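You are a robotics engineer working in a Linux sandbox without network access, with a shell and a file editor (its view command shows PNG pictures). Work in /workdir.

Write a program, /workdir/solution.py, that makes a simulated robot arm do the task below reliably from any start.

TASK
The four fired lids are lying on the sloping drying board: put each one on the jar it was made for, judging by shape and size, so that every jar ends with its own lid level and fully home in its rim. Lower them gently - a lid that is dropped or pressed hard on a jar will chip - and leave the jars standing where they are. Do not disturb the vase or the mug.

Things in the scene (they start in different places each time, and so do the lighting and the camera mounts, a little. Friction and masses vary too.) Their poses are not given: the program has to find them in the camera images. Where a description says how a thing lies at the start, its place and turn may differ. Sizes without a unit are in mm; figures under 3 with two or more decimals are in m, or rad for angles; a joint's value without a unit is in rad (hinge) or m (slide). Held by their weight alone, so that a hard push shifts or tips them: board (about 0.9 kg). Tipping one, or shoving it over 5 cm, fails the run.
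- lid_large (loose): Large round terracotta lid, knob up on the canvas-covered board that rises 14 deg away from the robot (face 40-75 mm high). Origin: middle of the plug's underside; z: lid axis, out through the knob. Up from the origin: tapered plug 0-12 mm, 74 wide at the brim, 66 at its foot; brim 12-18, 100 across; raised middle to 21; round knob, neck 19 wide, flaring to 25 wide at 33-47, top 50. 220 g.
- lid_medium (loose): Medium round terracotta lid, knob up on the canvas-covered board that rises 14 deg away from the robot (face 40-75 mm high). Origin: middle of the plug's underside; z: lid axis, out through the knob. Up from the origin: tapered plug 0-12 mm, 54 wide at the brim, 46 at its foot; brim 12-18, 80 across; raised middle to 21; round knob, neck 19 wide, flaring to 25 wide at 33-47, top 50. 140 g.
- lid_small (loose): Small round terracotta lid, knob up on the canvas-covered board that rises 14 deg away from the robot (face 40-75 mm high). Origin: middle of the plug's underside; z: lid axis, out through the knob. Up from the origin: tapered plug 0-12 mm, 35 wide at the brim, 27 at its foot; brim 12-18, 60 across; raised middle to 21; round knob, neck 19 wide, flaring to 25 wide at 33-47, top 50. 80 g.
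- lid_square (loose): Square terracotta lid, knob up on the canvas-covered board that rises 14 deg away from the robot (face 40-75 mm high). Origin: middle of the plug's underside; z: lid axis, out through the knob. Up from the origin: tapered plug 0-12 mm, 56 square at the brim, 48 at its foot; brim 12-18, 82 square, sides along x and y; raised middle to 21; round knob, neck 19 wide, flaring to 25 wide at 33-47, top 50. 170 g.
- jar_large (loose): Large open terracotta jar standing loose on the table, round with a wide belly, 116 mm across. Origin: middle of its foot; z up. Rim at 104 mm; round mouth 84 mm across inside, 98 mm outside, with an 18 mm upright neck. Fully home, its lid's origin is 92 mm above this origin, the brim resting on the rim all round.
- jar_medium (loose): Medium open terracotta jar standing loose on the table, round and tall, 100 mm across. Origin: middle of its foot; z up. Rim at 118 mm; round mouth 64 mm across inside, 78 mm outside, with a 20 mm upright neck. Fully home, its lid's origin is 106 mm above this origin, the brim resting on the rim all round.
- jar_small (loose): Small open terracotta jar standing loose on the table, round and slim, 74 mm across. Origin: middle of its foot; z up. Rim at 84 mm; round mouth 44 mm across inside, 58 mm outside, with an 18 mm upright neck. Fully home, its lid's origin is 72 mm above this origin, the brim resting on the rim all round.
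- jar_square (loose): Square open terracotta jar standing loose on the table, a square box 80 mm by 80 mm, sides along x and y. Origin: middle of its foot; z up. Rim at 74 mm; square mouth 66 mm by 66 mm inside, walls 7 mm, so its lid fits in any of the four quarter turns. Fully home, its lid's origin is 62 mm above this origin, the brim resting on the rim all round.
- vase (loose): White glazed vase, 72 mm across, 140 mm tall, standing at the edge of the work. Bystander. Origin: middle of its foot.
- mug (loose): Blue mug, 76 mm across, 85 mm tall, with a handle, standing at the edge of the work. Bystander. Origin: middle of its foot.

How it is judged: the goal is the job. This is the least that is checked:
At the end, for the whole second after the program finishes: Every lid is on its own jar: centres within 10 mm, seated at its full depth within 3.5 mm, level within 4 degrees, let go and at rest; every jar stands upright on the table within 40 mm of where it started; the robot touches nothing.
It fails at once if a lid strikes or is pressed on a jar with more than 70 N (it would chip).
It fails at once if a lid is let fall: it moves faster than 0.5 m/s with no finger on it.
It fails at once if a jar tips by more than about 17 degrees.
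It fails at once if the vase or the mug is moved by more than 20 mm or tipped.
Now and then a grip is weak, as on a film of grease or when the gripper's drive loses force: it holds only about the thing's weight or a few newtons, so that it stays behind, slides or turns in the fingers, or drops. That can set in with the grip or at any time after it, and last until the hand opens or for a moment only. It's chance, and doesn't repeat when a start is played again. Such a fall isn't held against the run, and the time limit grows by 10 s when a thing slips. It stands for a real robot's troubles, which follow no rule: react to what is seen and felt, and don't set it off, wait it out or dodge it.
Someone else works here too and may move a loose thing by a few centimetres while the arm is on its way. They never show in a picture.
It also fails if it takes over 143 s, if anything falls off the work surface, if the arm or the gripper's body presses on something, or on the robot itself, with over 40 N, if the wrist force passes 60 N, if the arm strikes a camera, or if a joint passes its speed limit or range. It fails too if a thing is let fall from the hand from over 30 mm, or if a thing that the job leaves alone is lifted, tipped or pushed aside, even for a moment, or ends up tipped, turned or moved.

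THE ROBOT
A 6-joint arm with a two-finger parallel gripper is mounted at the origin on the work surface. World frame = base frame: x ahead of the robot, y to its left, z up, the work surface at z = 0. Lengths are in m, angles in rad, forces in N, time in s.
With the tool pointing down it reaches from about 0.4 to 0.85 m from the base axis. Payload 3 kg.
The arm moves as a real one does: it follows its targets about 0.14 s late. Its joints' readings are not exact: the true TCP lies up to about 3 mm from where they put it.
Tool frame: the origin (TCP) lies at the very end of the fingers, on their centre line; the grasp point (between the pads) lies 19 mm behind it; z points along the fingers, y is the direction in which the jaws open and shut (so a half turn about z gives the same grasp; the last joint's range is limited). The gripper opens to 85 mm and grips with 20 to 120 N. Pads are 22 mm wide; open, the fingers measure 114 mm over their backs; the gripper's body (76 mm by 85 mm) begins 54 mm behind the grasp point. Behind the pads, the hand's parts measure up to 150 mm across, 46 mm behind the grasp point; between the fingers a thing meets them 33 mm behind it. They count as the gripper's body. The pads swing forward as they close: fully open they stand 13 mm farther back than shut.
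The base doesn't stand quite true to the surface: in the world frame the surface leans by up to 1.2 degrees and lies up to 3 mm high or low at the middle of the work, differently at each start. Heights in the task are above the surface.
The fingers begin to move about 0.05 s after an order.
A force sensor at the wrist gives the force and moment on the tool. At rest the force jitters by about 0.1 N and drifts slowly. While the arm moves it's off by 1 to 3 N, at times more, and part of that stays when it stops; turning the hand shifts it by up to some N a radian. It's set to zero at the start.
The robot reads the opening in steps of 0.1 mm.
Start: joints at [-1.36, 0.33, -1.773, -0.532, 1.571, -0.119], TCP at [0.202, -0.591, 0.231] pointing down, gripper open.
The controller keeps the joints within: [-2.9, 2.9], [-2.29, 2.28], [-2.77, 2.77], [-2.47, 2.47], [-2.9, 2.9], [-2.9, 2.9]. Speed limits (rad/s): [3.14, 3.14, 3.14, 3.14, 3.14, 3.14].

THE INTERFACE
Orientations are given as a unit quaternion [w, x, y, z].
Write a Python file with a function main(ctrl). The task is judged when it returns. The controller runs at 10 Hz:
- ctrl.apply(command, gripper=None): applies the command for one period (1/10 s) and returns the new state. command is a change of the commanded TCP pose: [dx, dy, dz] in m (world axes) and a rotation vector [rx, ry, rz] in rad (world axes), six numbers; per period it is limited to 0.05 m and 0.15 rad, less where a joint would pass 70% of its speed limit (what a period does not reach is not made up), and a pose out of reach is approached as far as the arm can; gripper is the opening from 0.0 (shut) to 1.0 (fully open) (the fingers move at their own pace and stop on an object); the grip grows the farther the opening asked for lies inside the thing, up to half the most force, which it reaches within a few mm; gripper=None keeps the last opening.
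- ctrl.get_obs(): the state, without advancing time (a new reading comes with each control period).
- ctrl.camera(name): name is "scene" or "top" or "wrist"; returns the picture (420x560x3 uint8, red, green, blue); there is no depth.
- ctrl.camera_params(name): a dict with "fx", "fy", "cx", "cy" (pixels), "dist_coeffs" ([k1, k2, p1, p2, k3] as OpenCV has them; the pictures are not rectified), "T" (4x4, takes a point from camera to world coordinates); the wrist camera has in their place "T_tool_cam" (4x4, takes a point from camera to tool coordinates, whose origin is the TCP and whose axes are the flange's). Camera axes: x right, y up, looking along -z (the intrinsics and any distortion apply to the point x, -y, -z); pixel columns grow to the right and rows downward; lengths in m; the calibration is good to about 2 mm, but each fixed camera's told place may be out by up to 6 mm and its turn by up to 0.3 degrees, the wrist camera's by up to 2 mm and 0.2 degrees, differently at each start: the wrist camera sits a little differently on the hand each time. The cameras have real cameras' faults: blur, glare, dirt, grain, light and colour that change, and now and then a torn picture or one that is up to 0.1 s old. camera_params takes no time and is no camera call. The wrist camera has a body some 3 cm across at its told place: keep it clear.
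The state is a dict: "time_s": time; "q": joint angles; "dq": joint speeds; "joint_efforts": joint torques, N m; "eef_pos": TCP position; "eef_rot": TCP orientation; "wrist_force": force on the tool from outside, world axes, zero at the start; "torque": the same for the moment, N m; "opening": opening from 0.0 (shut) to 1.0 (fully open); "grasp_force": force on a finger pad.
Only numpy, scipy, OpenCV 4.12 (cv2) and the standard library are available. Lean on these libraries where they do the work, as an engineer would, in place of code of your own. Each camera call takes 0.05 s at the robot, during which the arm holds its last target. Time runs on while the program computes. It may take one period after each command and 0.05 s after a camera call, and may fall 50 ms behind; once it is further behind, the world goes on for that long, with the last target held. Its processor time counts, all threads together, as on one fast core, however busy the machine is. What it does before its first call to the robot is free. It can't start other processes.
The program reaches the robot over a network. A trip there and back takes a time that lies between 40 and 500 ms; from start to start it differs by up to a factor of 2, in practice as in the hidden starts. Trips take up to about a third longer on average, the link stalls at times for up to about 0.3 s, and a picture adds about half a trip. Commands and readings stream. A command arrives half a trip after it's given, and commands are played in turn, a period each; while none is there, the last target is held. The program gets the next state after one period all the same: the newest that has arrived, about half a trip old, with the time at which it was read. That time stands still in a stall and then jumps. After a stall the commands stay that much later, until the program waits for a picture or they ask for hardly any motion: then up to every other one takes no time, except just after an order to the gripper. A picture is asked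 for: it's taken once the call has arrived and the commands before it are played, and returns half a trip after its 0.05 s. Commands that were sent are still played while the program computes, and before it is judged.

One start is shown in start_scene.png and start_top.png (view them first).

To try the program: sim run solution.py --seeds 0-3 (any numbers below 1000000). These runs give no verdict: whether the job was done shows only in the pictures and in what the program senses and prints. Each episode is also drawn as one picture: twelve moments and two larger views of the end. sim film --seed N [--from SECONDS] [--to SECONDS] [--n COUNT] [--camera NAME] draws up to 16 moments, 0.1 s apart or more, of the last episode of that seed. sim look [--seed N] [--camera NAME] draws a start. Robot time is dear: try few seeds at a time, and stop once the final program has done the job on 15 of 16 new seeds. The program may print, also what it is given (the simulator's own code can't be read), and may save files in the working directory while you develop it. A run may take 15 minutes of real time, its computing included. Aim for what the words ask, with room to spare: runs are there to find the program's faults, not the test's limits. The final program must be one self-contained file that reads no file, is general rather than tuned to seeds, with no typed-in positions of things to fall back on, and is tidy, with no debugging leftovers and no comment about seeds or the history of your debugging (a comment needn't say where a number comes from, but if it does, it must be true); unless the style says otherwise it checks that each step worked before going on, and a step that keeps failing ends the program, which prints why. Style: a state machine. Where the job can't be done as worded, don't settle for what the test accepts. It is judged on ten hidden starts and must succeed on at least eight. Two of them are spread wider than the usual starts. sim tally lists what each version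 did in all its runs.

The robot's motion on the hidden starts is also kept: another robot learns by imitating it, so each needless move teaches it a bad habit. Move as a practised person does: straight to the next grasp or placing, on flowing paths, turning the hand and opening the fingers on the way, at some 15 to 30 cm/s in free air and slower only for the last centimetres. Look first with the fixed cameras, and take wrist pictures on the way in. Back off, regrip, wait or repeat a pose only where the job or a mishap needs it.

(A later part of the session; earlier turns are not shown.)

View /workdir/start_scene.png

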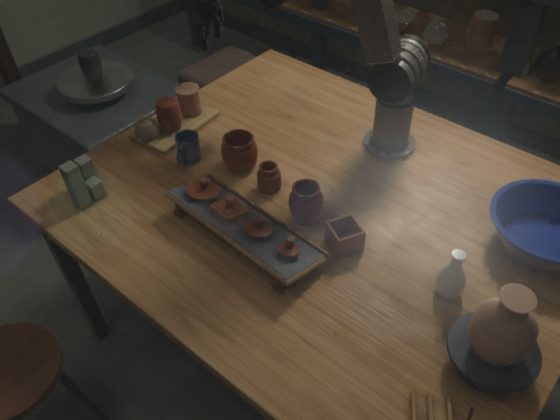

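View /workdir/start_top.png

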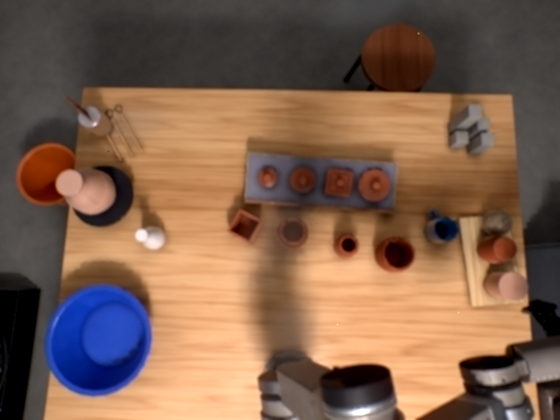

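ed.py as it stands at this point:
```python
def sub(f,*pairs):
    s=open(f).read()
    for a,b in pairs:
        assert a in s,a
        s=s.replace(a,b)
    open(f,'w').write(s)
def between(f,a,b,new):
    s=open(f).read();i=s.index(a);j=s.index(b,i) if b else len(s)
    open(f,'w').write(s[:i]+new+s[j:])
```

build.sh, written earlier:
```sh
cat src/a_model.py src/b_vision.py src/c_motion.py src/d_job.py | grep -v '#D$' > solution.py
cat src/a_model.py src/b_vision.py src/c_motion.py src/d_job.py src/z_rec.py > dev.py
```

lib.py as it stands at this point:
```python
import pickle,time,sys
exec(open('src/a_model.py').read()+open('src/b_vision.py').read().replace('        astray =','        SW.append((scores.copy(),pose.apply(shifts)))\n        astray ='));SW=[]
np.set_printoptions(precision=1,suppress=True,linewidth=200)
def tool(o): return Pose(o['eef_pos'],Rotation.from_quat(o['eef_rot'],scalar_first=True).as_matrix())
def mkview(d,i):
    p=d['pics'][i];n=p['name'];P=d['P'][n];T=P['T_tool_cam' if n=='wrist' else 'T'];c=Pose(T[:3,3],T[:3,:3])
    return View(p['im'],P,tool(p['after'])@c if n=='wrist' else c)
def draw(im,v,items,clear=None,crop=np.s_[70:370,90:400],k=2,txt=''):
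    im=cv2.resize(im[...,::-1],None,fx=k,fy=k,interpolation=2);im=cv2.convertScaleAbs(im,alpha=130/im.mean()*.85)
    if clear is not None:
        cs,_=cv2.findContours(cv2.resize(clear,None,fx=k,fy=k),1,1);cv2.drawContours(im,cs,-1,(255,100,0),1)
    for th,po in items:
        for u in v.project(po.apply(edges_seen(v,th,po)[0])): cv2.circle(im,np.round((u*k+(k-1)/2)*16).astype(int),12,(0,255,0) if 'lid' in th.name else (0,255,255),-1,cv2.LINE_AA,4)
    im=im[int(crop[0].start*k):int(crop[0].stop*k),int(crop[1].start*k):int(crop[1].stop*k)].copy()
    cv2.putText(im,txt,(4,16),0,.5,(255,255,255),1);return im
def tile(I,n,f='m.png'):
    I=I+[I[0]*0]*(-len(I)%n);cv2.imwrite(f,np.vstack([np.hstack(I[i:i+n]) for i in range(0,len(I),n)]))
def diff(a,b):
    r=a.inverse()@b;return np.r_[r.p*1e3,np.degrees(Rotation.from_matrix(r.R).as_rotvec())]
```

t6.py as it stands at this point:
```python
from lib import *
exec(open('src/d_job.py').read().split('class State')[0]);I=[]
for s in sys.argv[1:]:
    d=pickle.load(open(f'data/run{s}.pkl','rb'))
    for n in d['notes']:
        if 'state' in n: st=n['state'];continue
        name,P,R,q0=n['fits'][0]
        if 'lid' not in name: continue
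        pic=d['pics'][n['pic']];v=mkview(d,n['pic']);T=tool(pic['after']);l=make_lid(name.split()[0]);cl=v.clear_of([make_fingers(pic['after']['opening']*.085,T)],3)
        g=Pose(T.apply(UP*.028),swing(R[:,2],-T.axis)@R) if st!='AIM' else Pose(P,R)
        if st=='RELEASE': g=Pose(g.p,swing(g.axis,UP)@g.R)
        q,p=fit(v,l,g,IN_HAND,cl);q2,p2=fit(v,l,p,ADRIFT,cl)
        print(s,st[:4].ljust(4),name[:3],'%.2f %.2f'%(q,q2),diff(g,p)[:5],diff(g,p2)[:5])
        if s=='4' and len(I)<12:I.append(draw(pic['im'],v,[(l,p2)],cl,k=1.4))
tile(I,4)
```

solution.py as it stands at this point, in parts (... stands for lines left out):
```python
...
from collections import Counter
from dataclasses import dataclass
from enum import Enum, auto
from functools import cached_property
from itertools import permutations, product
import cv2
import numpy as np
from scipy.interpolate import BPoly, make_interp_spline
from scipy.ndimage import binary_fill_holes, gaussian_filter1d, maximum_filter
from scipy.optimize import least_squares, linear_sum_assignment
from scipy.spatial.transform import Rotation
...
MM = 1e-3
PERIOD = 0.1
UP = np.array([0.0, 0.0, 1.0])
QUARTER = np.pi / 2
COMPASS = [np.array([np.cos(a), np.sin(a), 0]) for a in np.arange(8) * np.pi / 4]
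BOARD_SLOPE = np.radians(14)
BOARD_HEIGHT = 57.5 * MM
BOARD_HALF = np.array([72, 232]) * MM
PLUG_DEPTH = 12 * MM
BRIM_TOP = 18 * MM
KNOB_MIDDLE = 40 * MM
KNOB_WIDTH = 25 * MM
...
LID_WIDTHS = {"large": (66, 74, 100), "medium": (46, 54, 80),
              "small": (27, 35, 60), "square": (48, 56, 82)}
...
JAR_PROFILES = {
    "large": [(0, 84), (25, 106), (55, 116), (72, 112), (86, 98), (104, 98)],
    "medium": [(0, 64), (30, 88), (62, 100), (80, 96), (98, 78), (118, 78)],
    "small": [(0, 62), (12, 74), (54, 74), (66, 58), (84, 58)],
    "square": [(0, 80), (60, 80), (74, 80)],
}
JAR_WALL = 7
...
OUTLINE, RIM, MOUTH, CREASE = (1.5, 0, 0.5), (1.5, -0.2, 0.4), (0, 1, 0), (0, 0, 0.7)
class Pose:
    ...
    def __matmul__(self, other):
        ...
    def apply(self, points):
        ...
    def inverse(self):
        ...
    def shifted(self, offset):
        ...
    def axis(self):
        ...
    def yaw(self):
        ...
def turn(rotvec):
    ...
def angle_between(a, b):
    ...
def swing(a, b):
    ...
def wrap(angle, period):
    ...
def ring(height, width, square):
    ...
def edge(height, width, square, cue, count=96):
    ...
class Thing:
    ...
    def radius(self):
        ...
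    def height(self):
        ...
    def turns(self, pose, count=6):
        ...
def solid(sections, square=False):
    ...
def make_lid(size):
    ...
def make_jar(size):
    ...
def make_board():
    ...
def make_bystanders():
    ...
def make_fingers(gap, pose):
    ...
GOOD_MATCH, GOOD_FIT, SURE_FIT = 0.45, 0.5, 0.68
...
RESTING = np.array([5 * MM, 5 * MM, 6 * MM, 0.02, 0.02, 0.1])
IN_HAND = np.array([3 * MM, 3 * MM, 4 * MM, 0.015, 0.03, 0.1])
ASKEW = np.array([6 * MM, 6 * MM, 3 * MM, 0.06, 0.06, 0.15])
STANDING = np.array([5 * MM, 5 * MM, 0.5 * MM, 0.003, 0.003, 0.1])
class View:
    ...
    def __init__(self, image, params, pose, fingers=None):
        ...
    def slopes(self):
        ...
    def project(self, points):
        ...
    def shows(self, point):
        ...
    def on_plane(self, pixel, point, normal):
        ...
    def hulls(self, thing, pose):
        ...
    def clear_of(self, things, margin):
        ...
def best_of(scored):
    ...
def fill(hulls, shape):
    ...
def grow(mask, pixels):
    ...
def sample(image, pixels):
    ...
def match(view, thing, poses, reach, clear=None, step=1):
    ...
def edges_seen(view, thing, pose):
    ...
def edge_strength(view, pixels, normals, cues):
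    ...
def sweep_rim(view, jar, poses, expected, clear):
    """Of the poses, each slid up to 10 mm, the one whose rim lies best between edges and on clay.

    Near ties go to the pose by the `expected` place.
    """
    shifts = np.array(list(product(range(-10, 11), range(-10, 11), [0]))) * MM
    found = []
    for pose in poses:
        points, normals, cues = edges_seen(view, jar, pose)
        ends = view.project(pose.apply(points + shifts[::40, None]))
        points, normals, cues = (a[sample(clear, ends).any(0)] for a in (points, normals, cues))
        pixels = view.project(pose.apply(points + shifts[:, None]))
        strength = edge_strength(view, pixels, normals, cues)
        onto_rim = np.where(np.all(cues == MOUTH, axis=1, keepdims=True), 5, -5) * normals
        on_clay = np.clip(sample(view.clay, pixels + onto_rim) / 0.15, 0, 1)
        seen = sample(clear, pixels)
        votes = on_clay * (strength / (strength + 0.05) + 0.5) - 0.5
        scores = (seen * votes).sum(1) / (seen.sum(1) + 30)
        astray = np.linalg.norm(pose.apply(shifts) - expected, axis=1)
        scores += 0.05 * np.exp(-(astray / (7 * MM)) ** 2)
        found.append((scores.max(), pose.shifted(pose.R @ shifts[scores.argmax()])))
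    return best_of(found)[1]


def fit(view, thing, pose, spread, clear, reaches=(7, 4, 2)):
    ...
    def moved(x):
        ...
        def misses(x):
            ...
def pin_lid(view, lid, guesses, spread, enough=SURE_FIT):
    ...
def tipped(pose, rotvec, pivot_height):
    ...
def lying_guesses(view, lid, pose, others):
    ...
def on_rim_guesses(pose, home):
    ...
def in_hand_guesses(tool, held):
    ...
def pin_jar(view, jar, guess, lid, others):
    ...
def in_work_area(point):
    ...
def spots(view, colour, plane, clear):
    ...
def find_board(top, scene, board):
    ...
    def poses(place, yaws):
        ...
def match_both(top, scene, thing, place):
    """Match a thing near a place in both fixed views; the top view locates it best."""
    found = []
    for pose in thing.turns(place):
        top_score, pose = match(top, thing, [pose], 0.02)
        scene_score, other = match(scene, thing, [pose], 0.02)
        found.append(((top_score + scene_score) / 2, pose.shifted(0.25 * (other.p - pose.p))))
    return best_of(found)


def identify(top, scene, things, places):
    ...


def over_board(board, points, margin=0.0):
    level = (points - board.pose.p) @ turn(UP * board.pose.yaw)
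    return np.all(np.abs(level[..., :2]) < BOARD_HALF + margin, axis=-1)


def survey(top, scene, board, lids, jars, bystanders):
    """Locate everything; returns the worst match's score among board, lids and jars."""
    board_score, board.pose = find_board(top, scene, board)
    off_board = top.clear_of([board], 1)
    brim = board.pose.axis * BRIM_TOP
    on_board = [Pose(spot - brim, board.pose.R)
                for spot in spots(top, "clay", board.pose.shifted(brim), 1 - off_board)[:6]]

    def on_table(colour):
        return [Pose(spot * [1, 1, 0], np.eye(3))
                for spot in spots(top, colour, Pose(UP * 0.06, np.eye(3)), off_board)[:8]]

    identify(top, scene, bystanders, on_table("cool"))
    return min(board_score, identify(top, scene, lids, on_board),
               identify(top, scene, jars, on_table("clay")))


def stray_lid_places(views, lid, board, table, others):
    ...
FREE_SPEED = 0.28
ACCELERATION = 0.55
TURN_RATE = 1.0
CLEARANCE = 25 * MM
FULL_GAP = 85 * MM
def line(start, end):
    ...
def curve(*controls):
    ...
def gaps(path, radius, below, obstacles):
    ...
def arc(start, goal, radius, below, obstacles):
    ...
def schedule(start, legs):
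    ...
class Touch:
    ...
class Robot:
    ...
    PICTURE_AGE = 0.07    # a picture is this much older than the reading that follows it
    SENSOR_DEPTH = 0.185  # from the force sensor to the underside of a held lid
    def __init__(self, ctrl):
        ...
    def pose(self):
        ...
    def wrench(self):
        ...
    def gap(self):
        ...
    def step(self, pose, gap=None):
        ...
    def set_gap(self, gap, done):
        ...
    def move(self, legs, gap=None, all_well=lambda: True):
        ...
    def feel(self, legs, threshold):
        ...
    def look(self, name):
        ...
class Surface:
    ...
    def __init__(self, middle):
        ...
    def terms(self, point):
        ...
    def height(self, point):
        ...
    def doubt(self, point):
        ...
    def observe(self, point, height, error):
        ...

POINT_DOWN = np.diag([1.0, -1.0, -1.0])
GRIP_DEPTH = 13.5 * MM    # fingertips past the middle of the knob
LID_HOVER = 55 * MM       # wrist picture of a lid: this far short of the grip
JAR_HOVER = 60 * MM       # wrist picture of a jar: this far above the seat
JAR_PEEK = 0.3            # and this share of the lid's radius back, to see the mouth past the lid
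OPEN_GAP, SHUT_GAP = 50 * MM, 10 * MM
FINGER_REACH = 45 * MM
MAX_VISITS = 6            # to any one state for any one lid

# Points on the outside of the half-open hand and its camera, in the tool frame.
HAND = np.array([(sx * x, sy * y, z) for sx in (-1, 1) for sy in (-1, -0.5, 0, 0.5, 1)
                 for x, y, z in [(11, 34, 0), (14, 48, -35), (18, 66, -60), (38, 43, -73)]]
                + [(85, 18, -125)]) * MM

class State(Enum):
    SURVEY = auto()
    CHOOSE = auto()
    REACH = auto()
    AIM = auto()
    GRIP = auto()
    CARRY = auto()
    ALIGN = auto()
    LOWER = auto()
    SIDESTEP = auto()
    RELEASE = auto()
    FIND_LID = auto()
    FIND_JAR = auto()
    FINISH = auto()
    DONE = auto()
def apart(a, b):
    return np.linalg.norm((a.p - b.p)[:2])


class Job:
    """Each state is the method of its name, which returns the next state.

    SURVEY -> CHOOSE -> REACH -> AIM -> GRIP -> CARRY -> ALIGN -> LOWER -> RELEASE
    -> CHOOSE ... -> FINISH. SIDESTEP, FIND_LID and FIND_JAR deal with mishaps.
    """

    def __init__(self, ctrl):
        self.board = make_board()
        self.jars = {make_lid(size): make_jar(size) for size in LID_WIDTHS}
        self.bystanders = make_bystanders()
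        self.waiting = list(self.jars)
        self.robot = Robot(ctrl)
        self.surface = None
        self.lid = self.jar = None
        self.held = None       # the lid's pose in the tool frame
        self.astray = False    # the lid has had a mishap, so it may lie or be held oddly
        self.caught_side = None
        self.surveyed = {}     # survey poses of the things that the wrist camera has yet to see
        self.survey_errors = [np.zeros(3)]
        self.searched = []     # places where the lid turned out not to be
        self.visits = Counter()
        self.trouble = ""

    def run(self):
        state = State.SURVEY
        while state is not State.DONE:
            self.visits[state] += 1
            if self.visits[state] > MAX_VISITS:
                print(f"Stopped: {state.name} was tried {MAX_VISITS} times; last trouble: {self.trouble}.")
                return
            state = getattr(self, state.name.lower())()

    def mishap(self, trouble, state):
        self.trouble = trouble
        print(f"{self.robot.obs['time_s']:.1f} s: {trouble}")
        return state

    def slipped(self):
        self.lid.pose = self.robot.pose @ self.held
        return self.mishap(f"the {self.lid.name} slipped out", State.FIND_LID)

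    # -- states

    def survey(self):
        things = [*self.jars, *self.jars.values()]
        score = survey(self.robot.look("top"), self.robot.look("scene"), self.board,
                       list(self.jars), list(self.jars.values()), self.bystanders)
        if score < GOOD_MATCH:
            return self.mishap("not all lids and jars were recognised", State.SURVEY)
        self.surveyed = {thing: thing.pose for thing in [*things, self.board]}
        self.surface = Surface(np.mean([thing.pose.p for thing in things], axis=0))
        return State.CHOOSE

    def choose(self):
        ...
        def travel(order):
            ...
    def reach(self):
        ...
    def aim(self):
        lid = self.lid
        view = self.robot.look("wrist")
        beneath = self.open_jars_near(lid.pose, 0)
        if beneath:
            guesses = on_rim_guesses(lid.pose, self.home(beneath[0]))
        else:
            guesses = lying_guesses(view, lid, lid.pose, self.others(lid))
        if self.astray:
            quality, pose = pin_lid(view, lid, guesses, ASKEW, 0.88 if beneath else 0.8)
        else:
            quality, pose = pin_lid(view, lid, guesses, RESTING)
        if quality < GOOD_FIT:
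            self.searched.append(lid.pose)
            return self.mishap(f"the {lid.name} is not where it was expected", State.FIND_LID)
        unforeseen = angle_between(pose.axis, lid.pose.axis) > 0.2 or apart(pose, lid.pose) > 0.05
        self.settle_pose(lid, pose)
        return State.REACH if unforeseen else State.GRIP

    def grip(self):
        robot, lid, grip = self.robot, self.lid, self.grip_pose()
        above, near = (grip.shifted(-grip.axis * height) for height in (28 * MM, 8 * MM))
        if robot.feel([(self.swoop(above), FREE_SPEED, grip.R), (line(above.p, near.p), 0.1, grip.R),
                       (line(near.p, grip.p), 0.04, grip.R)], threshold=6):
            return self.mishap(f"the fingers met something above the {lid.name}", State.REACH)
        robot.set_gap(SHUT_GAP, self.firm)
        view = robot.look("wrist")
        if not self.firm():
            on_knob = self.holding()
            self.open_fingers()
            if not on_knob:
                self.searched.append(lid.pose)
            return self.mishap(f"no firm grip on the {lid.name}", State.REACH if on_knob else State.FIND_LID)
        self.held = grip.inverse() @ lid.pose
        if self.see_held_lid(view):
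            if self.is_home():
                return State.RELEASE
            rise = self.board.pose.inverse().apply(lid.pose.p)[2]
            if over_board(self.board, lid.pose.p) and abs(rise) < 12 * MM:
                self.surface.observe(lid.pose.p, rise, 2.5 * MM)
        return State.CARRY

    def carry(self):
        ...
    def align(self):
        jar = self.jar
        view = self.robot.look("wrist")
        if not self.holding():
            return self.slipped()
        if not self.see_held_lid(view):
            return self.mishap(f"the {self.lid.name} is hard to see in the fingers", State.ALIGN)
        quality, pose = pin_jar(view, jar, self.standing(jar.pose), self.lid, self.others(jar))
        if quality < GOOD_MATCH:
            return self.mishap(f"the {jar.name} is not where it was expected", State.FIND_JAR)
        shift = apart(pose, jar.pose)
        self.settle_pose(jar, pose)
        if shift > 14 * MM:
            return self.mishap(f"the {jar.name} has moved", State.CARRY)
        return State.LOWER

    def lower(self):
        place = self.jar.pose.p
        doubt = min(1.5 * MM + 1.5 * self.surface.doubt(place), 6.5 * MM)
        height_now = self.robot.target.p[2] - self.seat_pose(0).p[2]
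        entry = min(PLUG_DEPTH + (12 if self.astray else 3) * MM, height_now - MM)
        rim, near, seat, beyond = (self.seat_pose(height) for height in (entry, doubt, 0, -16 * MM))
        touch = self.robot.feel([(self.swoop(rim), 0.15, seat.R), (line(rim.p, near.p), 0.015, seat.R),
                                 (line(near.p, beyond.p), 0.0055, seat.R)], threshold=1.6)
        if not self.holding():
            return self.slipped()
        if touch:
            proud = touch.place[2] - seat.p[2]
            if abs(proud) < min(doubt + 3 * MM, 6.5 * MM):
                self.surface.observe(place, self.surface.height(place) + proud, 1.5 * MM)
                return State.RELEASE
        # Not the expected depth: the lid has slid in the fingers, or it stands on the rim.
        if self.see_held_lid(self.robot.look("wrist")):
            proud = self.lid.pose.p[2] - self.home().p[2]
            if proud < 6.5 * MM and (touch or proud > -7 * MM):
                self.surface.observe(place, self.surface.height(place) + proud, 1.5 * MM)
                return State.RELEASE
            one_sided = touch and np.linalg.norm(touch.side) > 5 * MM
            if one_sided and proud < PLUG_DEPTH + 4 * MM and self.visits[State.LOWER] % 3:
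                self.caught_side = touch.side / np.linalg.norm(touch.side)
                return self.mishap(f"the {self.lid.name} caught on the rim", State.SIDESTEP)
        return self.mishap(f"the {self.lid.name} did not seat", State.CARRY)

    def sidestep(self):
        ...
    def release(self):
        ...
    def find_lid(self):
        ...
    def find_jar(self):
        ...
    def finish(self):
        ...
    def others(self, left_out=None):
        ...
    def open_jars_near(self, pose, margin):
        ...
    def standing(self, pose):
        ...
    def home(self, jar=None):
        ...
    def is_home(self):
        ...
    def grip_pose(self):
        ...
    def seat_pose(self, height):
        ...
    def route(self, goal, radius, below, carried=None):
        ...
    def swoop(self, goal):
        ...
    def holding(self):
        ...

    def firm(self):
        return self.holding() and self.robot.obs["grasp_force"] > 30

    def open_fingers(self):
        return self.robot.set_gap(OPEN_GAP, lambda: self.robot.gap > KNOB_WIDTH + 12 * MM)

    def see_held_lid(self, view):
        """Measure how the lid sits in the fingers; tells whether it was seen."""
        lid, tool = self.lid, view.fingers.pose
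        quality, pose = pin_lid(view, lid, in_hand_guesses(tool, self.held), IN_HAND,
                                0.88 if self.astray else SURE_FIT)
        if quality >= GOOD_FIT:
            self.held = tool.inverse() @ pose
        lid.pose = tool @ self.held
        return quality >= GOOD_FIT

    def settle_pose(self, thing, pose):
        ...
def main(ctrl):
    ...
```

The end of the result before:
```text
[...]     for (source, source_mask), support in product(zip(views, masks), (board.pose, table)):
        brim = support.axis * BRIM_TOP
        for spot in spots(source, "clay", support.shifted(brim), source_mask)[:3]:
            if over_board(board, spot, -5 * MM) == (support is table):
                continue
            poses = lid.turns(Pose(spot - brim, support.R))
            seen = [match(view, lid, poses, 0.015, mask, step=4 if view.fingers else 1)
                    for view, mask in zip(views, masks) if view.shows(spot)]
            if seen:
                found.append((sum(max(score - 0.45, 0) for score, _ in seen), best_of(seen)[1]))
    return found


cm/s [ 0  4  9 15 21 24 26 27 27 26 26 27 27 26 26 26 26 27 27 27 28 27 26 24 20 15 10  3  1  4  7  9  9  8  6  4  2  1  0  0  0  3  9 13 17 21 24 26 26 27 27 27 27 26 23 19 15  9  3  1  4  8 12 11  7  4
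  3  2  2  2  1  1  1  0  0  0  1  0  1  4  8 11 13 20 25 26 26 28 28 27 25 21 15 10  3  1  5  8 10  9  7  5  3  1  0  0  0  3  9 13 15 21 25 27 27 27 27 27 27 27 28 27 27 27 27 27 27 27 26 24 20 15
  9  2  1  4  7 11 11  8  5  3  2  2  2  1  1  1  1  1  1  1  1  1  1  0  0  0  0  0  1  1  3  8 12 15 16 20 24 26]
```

```bash
cd /workdir; python3 - <<'E'
from ed import *
sub('src/b_vision.py',("""    found = []
    for pose in poses:
        points, normals, cues = edges_seen(view, jar, pose)
        ends = view.project(pose.apply(points + shifts[::40, None]))
        points, normals, cues = (a[sample(clear, ends).any(0)] for a in (points, normals, cues))
""","""    found = [(-1.0, poses[0])]
    for pose in poses:
        points, normals, cues = edges_seen(view, jar, pose)
        may_show = sample(clear, view.project(pose.apply(points + shifts[::40, None]))).any(0)
        if not may_show.any():
            continue
        points, normals, cues = points[may_show], normals[may_show], cues[may_show]
"""),("def survey(","def locate_all("))
sub('src/d_job.py',("""survey(self.robot.look("top"), self.robot.look("scene"), self.board,
                       list""","""locate_all(self.robot.look("top"), self.robot.look("scene"), self.board,
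                           list"""),
("""pin_lid(view, lid, guesses, RESTING)
""","""pin_lid(view, lid, guesses, RESTING, enough=0)
        if quality < SURE_FIT and self.visits[State.AIM] == 1:
            return self.mishap(f"no clear picture of the {lid.name}", State.AIM)
"""),
("        if self.see_held_lid(view):","        if self.see_held_lid(view, SURE_FIT):"),
("rise, 2.5 * MM)\n","rise, 2.5 * MM)\n                self.astray = False\n"),
("if not self.see_held_lid(view):","if not self.see_held_lid(view, SURE_FIT if self.visits[State.ALIGN] == 1 else GOOD_FIT):"),
('self.see_held_lid(self.robot.look("wrist")):','self.see_held_lid(self.robot.look("wrist"), GOOD_FIT):'),
("def see_held_lid(self, view):","def see_held_lid(self, view, needed):"),("tells whether it was seen.","tells whether the fit had the `needed` quality."),
("        if quality >= GOOD_FIT:\n","        if quality >= needed:\n"),("return quality >= GOOD_FIT","return quality >= needed"),
("if proud < 6.5 * MM and (touch or proud > -7 * MM):","if -(12 if touch else 7) * MM < proud < SEAT_SLACK:"),
("6.5 * MM)","SEAT_SLACK)"),("FINGER_REACH = 45 * MM\n","FINGER_REACH = 45 * MM    # from the tool's axis to the backs of the opened fingers\nSEAT_SLACK = 6.5 * MM     # a touch higher than this above the expected seat is the plug on the rim\n"),
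("""                self.surface.observe(place, self.surface.height(place) + proud, 1.5 * MM)
                return State.RELEASE
""","                return self.seated(proud)\n"),
("        place = self.jar.pose.p\n        doubt","        doubt"),("surface.doubt(place)","surface.doubt(self.jar.pose.p)"),
("    # -- states\n",'''    def seated(self, proud):
        """A firmly held lid that seats `proud` of where it was expected tells the surface's height."""
        place = self.jar.pose.p
        if self.firm():
            self.surface.observe(place, self.surface.height(place) + proud, 1.5 * MM)
        return State.RELEASE

    # -- states
'''),
*[(f"    def {n}(self):\n",f'    def {n}(self):\n        """{d}"""\n') for n,d in [
("survey","Find everything with the fixed cameras."),("reach","Bring the opened hand above the lid."),("aim","Locate the lid closely with the wrist camera."),
("grip","Close on the knob and check the grip."),("carry","Bring the lid above its jar, levelling it on the way."),("align","Locate the held lid and the jar's rim in one wrist picture."),
("lower","Lower the lid until it is felt to touch, slowest where the seat may be."),("release","Let go and check that the lid lies home."),("finish","Lift the hand clear.")]])
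E
sh build.sh; awk 'length>110' solution.py; grep -nE 'NOTE|#D|#X|seed' solution.py; sim run solution.py --seeds 100-105 | tee final.txt | grep -v 'is home'
```

```text
seed 100: ran (43.91 s, 1.4 s of it while the program computed)
  peaks (forces smoothed over 0.04 s; joint_speed as a share of its limit): {'wrist_N': 12.57, 'joint_speed': 0.3}
  printed:
    32.5 s: the square lid slipped out
    All four lids are on their jars.
seed 101: ran (39.32 s, 0.83 s of it while the program computed)
  peaks (forces smoothed over 0.04 s; joint_speed as a share of its limit): {'wrist_N': 9.78, 'joint_speed': 0.37}
  printed:
    All four lids are on their jars.
seed 102: ran (38.39 s, 0.82 s of it while the program computed)
  peaks (forces smoothed over 0.04 s; joint_speed as a share of its limit): {'wrist_N': 7.64, 'joint_speed': 0.38}
  printed:
    All four lids are on their jars.
seed 103: ran (38.38 s, 0.95 s of it while the program computed)
  peaks (forces smoothed over 0.04 s; joint_speed as a share of its limit): {'wrist_N': 11.38, 'joint_speed': 0.32}
  printed:
    All four lids are on their jars.
seed 104: ran (37.15 s, 0.83 s of it while the program computed)
  peaks (forces smoothed over 0.04 s; joint_speed as a share of its limit): {'wrist_N': 18.3, 'joint_speed': 0.38}
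  printed:
    All four lids are on their jars.
seed 105: ran (37.94 s, 0.97 s of it while the program computed)
  peaks (forces smoothed over 0.04 s; joint_speed as a share of its limit): {'wrist_N': 11.08, 'joint_speed': 0.39}
  printed:
    All four lids are on their jars.
seed 100 drawn, picture: /workdir/pics/film_34_100.png
seed 101 drawn, picture: /workdir/pics/film_34_101.png
seed 102 drawn, picture: /workdir/pics/film_34_102.png
seed 103 drawn, picture: /workdir/pics/film_34_103.png
seed 104 drawn, picture: /workdir/pics/film_34_104.png
seed 105 drawn, picture: /workdir/pics/film_34_105.png
6 run
```

```bash
cd /workdir; cat > ends.py <<'E'
import cv2,glob,sys,numpy as np
I=[]
for s in range(int(sys.argv[1]),int(sys.argv[2])+1):
    im=cv2.imread(sorted(glob.glob(f'pics/film_*_{s}.png'))[-1])
    a=np.hstack([cv2.resize(im[675:,:600],(440,330)),cv2.resize(im[810:1010,740:1080],(560,330),interpolation=2)]);cv2.putText(a,str(s),(450,25),0,.8,(0,0,255),2);I.append(a)
cv2.imwrite('m.png',np.vstack([np.hstack(I[i:i+2]) for i in range(0,len(I),2)]))
E
python3 ends.py 100 105
```

View /workdir/m.png

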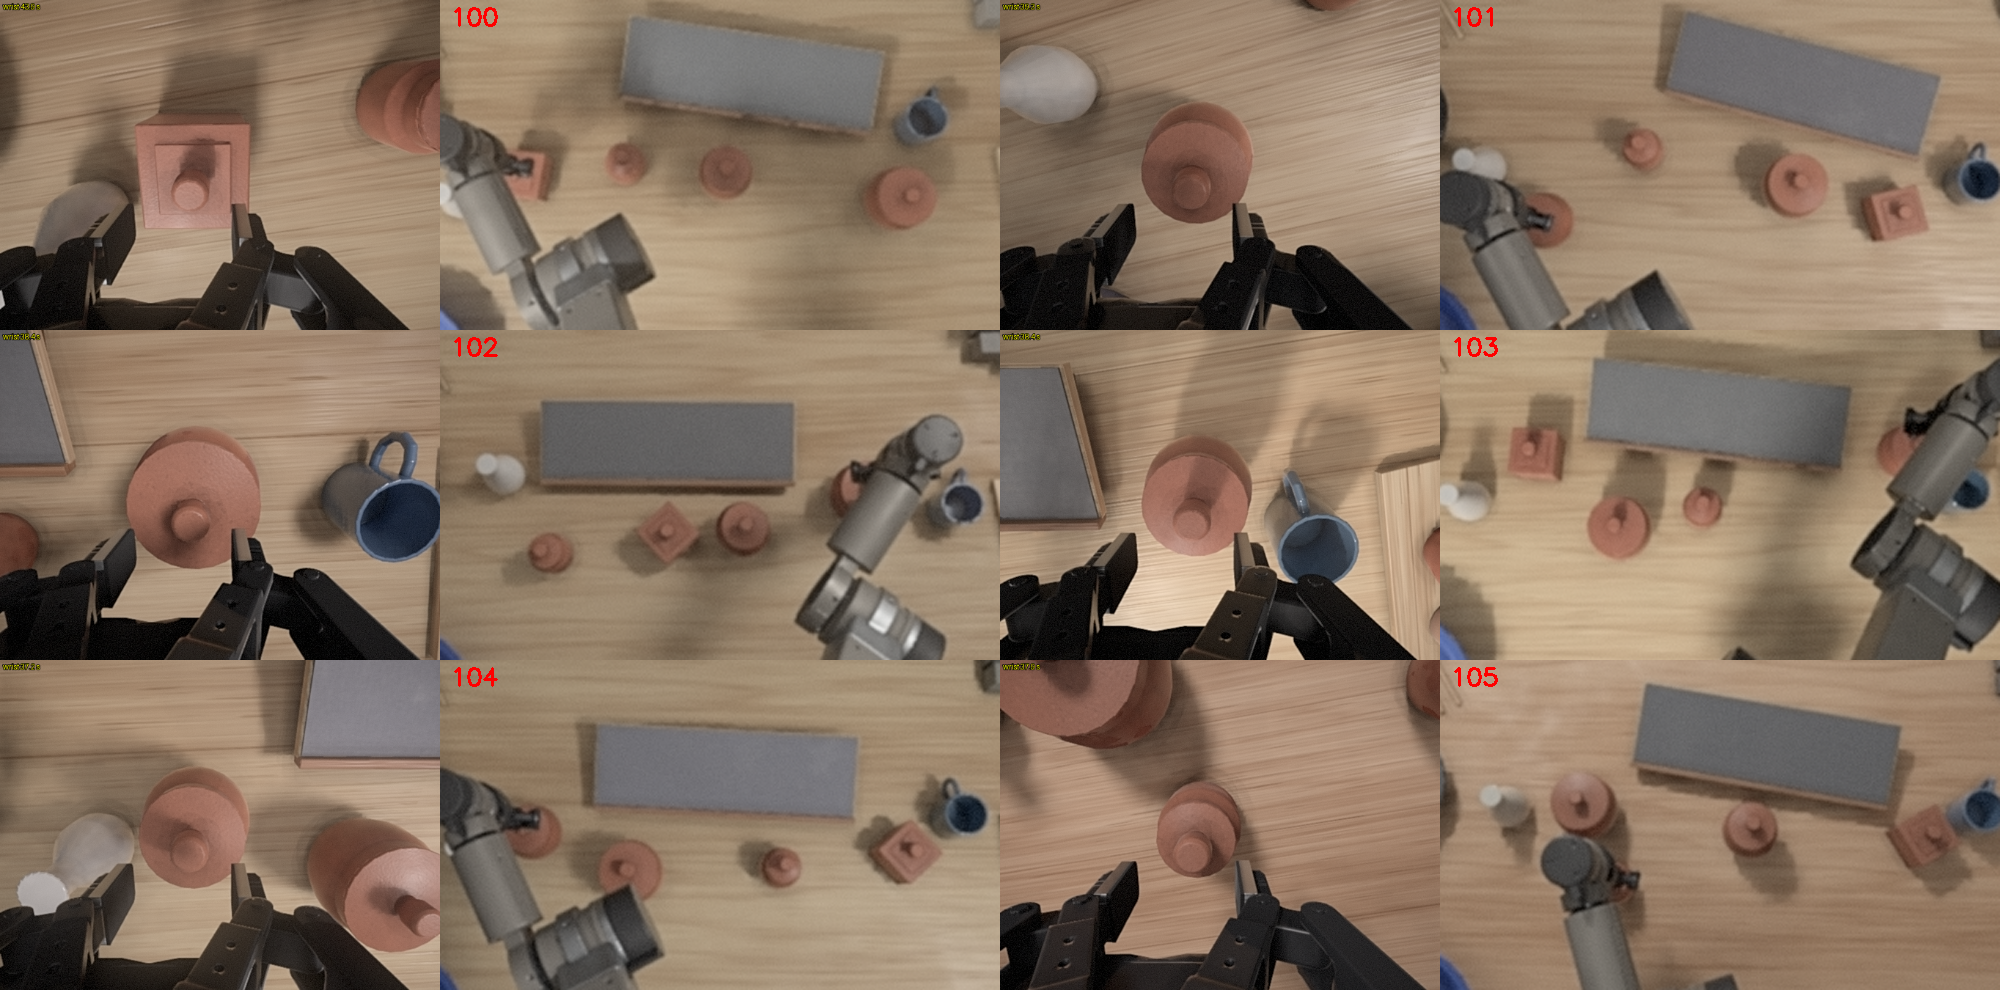

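```bash
cd /workdir; for r in 106-110 111-115; do sim run solution.py --seeds $r | tee -a final.txt | grep -v -e 'is home' -e drawn -e printed; done; python3 ends.py 106 115; sim tally
```

View /workdir/m.png

```text
seed 106: ran (38.97 s, 0.8 s of it while the program computed)
  peaks (forces smoothed over 0.04 s; joint_speed as a share of its limit): {'wrist_N': 25.12, 'joint_speed': 0.4}
    All four lids are on their jars.
seed 107: ran (38.04 s, 0.88 s of it while the program computed)
  peaks (forces smoothed over 0.04 s; joint_speed as a share of its limit): {'wrist_N': 12.81, 'joint_speed': 0.36}
    All four lids are on their jars.
seed 108: ran (4.61 s, 1.5 s of it while the program computed)
  peaks (forces smoothed over 0.04 s; joint_speed as a share of its limit): {'wrist_N': 0.04, 'joint_speed': 0.0}
    0.3 s: not all lids and jars were recognised
    0.8 s: not all lids and jars were recognised
    1.4 s: not all lids and jars were recognised
    1.9 s: not all lids and jars were recognised
    2.5 s: not all lids and jars were recognised
    3.0 s: not all lids and jars were recognised
    Stopped: SURVEY was tried 6 times; last trouble: not all lids and jars were recognised.
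seed 109: ran (37.34 s, 1.4 s of it while the program computed)
  peaks (forces smoothed over 0.04 s; joint_speed as a share of its limit): {'wrist_N': 12.92, 'joint_speed': 0.36}
    All four lids are on their jars.
seed 110: ran (41.28 s, 0.77 s of it while the program computed)
  peaks (forces smoothed over 0.04 s; joint_speed as a share of its limit): {'wrist_N': 23.1, 'joint_speed': 0.35}
    All four lids are on their jars.
5 run
seed 111: ran (38.88 s, 0.87 s of it while the program computed)
  peaks (forces smoothed over 0.04 s; joint_speed as a share of its limit): {'wrist_N': 13.68, 'joint_speed': 0.34}
    All four lids are on their jars.
seed 112: ran (40.08 s, 0.97 s of it while the program computed)
  peaks (forces smoothed over 0.04 s; joint_speed as a share of its limit): {'wrist_N': 14.94, 'joint_speed': 0.39}
    All four lids are on their jars.
seed 113: ran (38.63 s, 1.22 s of it while the program computed)
  peaks (forces smoothed over 0.04 s; joint_speed as a share of its limit): {'wrist_N': 17.11, 'joint_speed': 0.33}
    All four lids are on their jars.
seed 114: ran (5.67 s, 2.48 s of it while the program computed)
  peaks (forces smoothed over 0.04 s; joint_speed as a share of its limit): {'wrist_N': 0.02, 'joint_speed': 0.0}
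    0.3 s: not all lids and jars were recognised
    1.0 s: not all lids and jars were recognised
    1.7 s: not all lids and jars were recognised
    2.5 s: not all lids and jars were recognised
    3.2 s: not all lids and jars were recognised
    3.9 s: not all lids and jars were recognised
    Stopped: SURVEY was tried 6 times; last trouble: not all lids and jars were recognised.
seed 115: ran (43.1 s, 0.98 s of it while the program computed)
  peaks (forces smoothed over 0.04 s; joint_speed as a share of its limit): {'wrist_N': 15.11, 'joint_speed': 0.38}
    24.4 s: the medium lid slipped out
    All four lids are on their jars.
5 run
version 1, probe.py: 6 runs, on seeds 0-5; peak wrist force 0 N, highest fall 0 mm, largest shift of a thing to be left alone 0 mm
version 2, explore.py: 1 runs, on seeds 1; peak wrist force 31 N, highest fall 0 mm, largest shift of a thing to be left alone 0 mm
version 3, dev.py: 3 runs, on seeds 2-4; peak wrist force 25 N, highest fall 0 mm, largest shift of a thing to be left alone 0 mm
version 4, dev.py: 6 runs, on seeds 5-10; peak wrist force 38 N, highest fall 0 mm, largest shift of a thing to be left alone 2 mm
version 5, dev.py: 7 runs, on seeds 6,11-16; peak wrist force 15 N, highest fall 0 mm, largest shift of a thing to be left alone 1 mm
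version 6, stage_move.py: 1 runs, on seeds 17; peak wrist force 13 N, highest fall 0 mm, largest shift of a thing to be left alone 1 mm
version 7, stage_drop.py: 2 runs, on seeds 18-19; peak wrist force 60 N, highest fall 0 mm, largest shift of a thing to be left alone 16 mm
version 8, stage_drop.py: 2 runs, on seeds 18-19; peak wrist force 24 N, highest fall 1 mm, largest shift of a thing to be left alone 3 mm
version 9, solution.py as it stands: 16 runs, on seeds 100-115; peak wrist force 25 N, highest fall 0 mm, largest shift of a thing to be left alone 1 mm
Traceback (most recent call last):
  File "/workdir/ends.py", line 4, in <module>
    im=cv2.imread(sorted(glob.glob(f'pics/film_*_{s}.png'))[-1])
                  ~~~~~~~~~~~~~~~~~~~~~~~~~~~~~~~~~~~~~~~~~^^^^
IndexError: list index out of range
```

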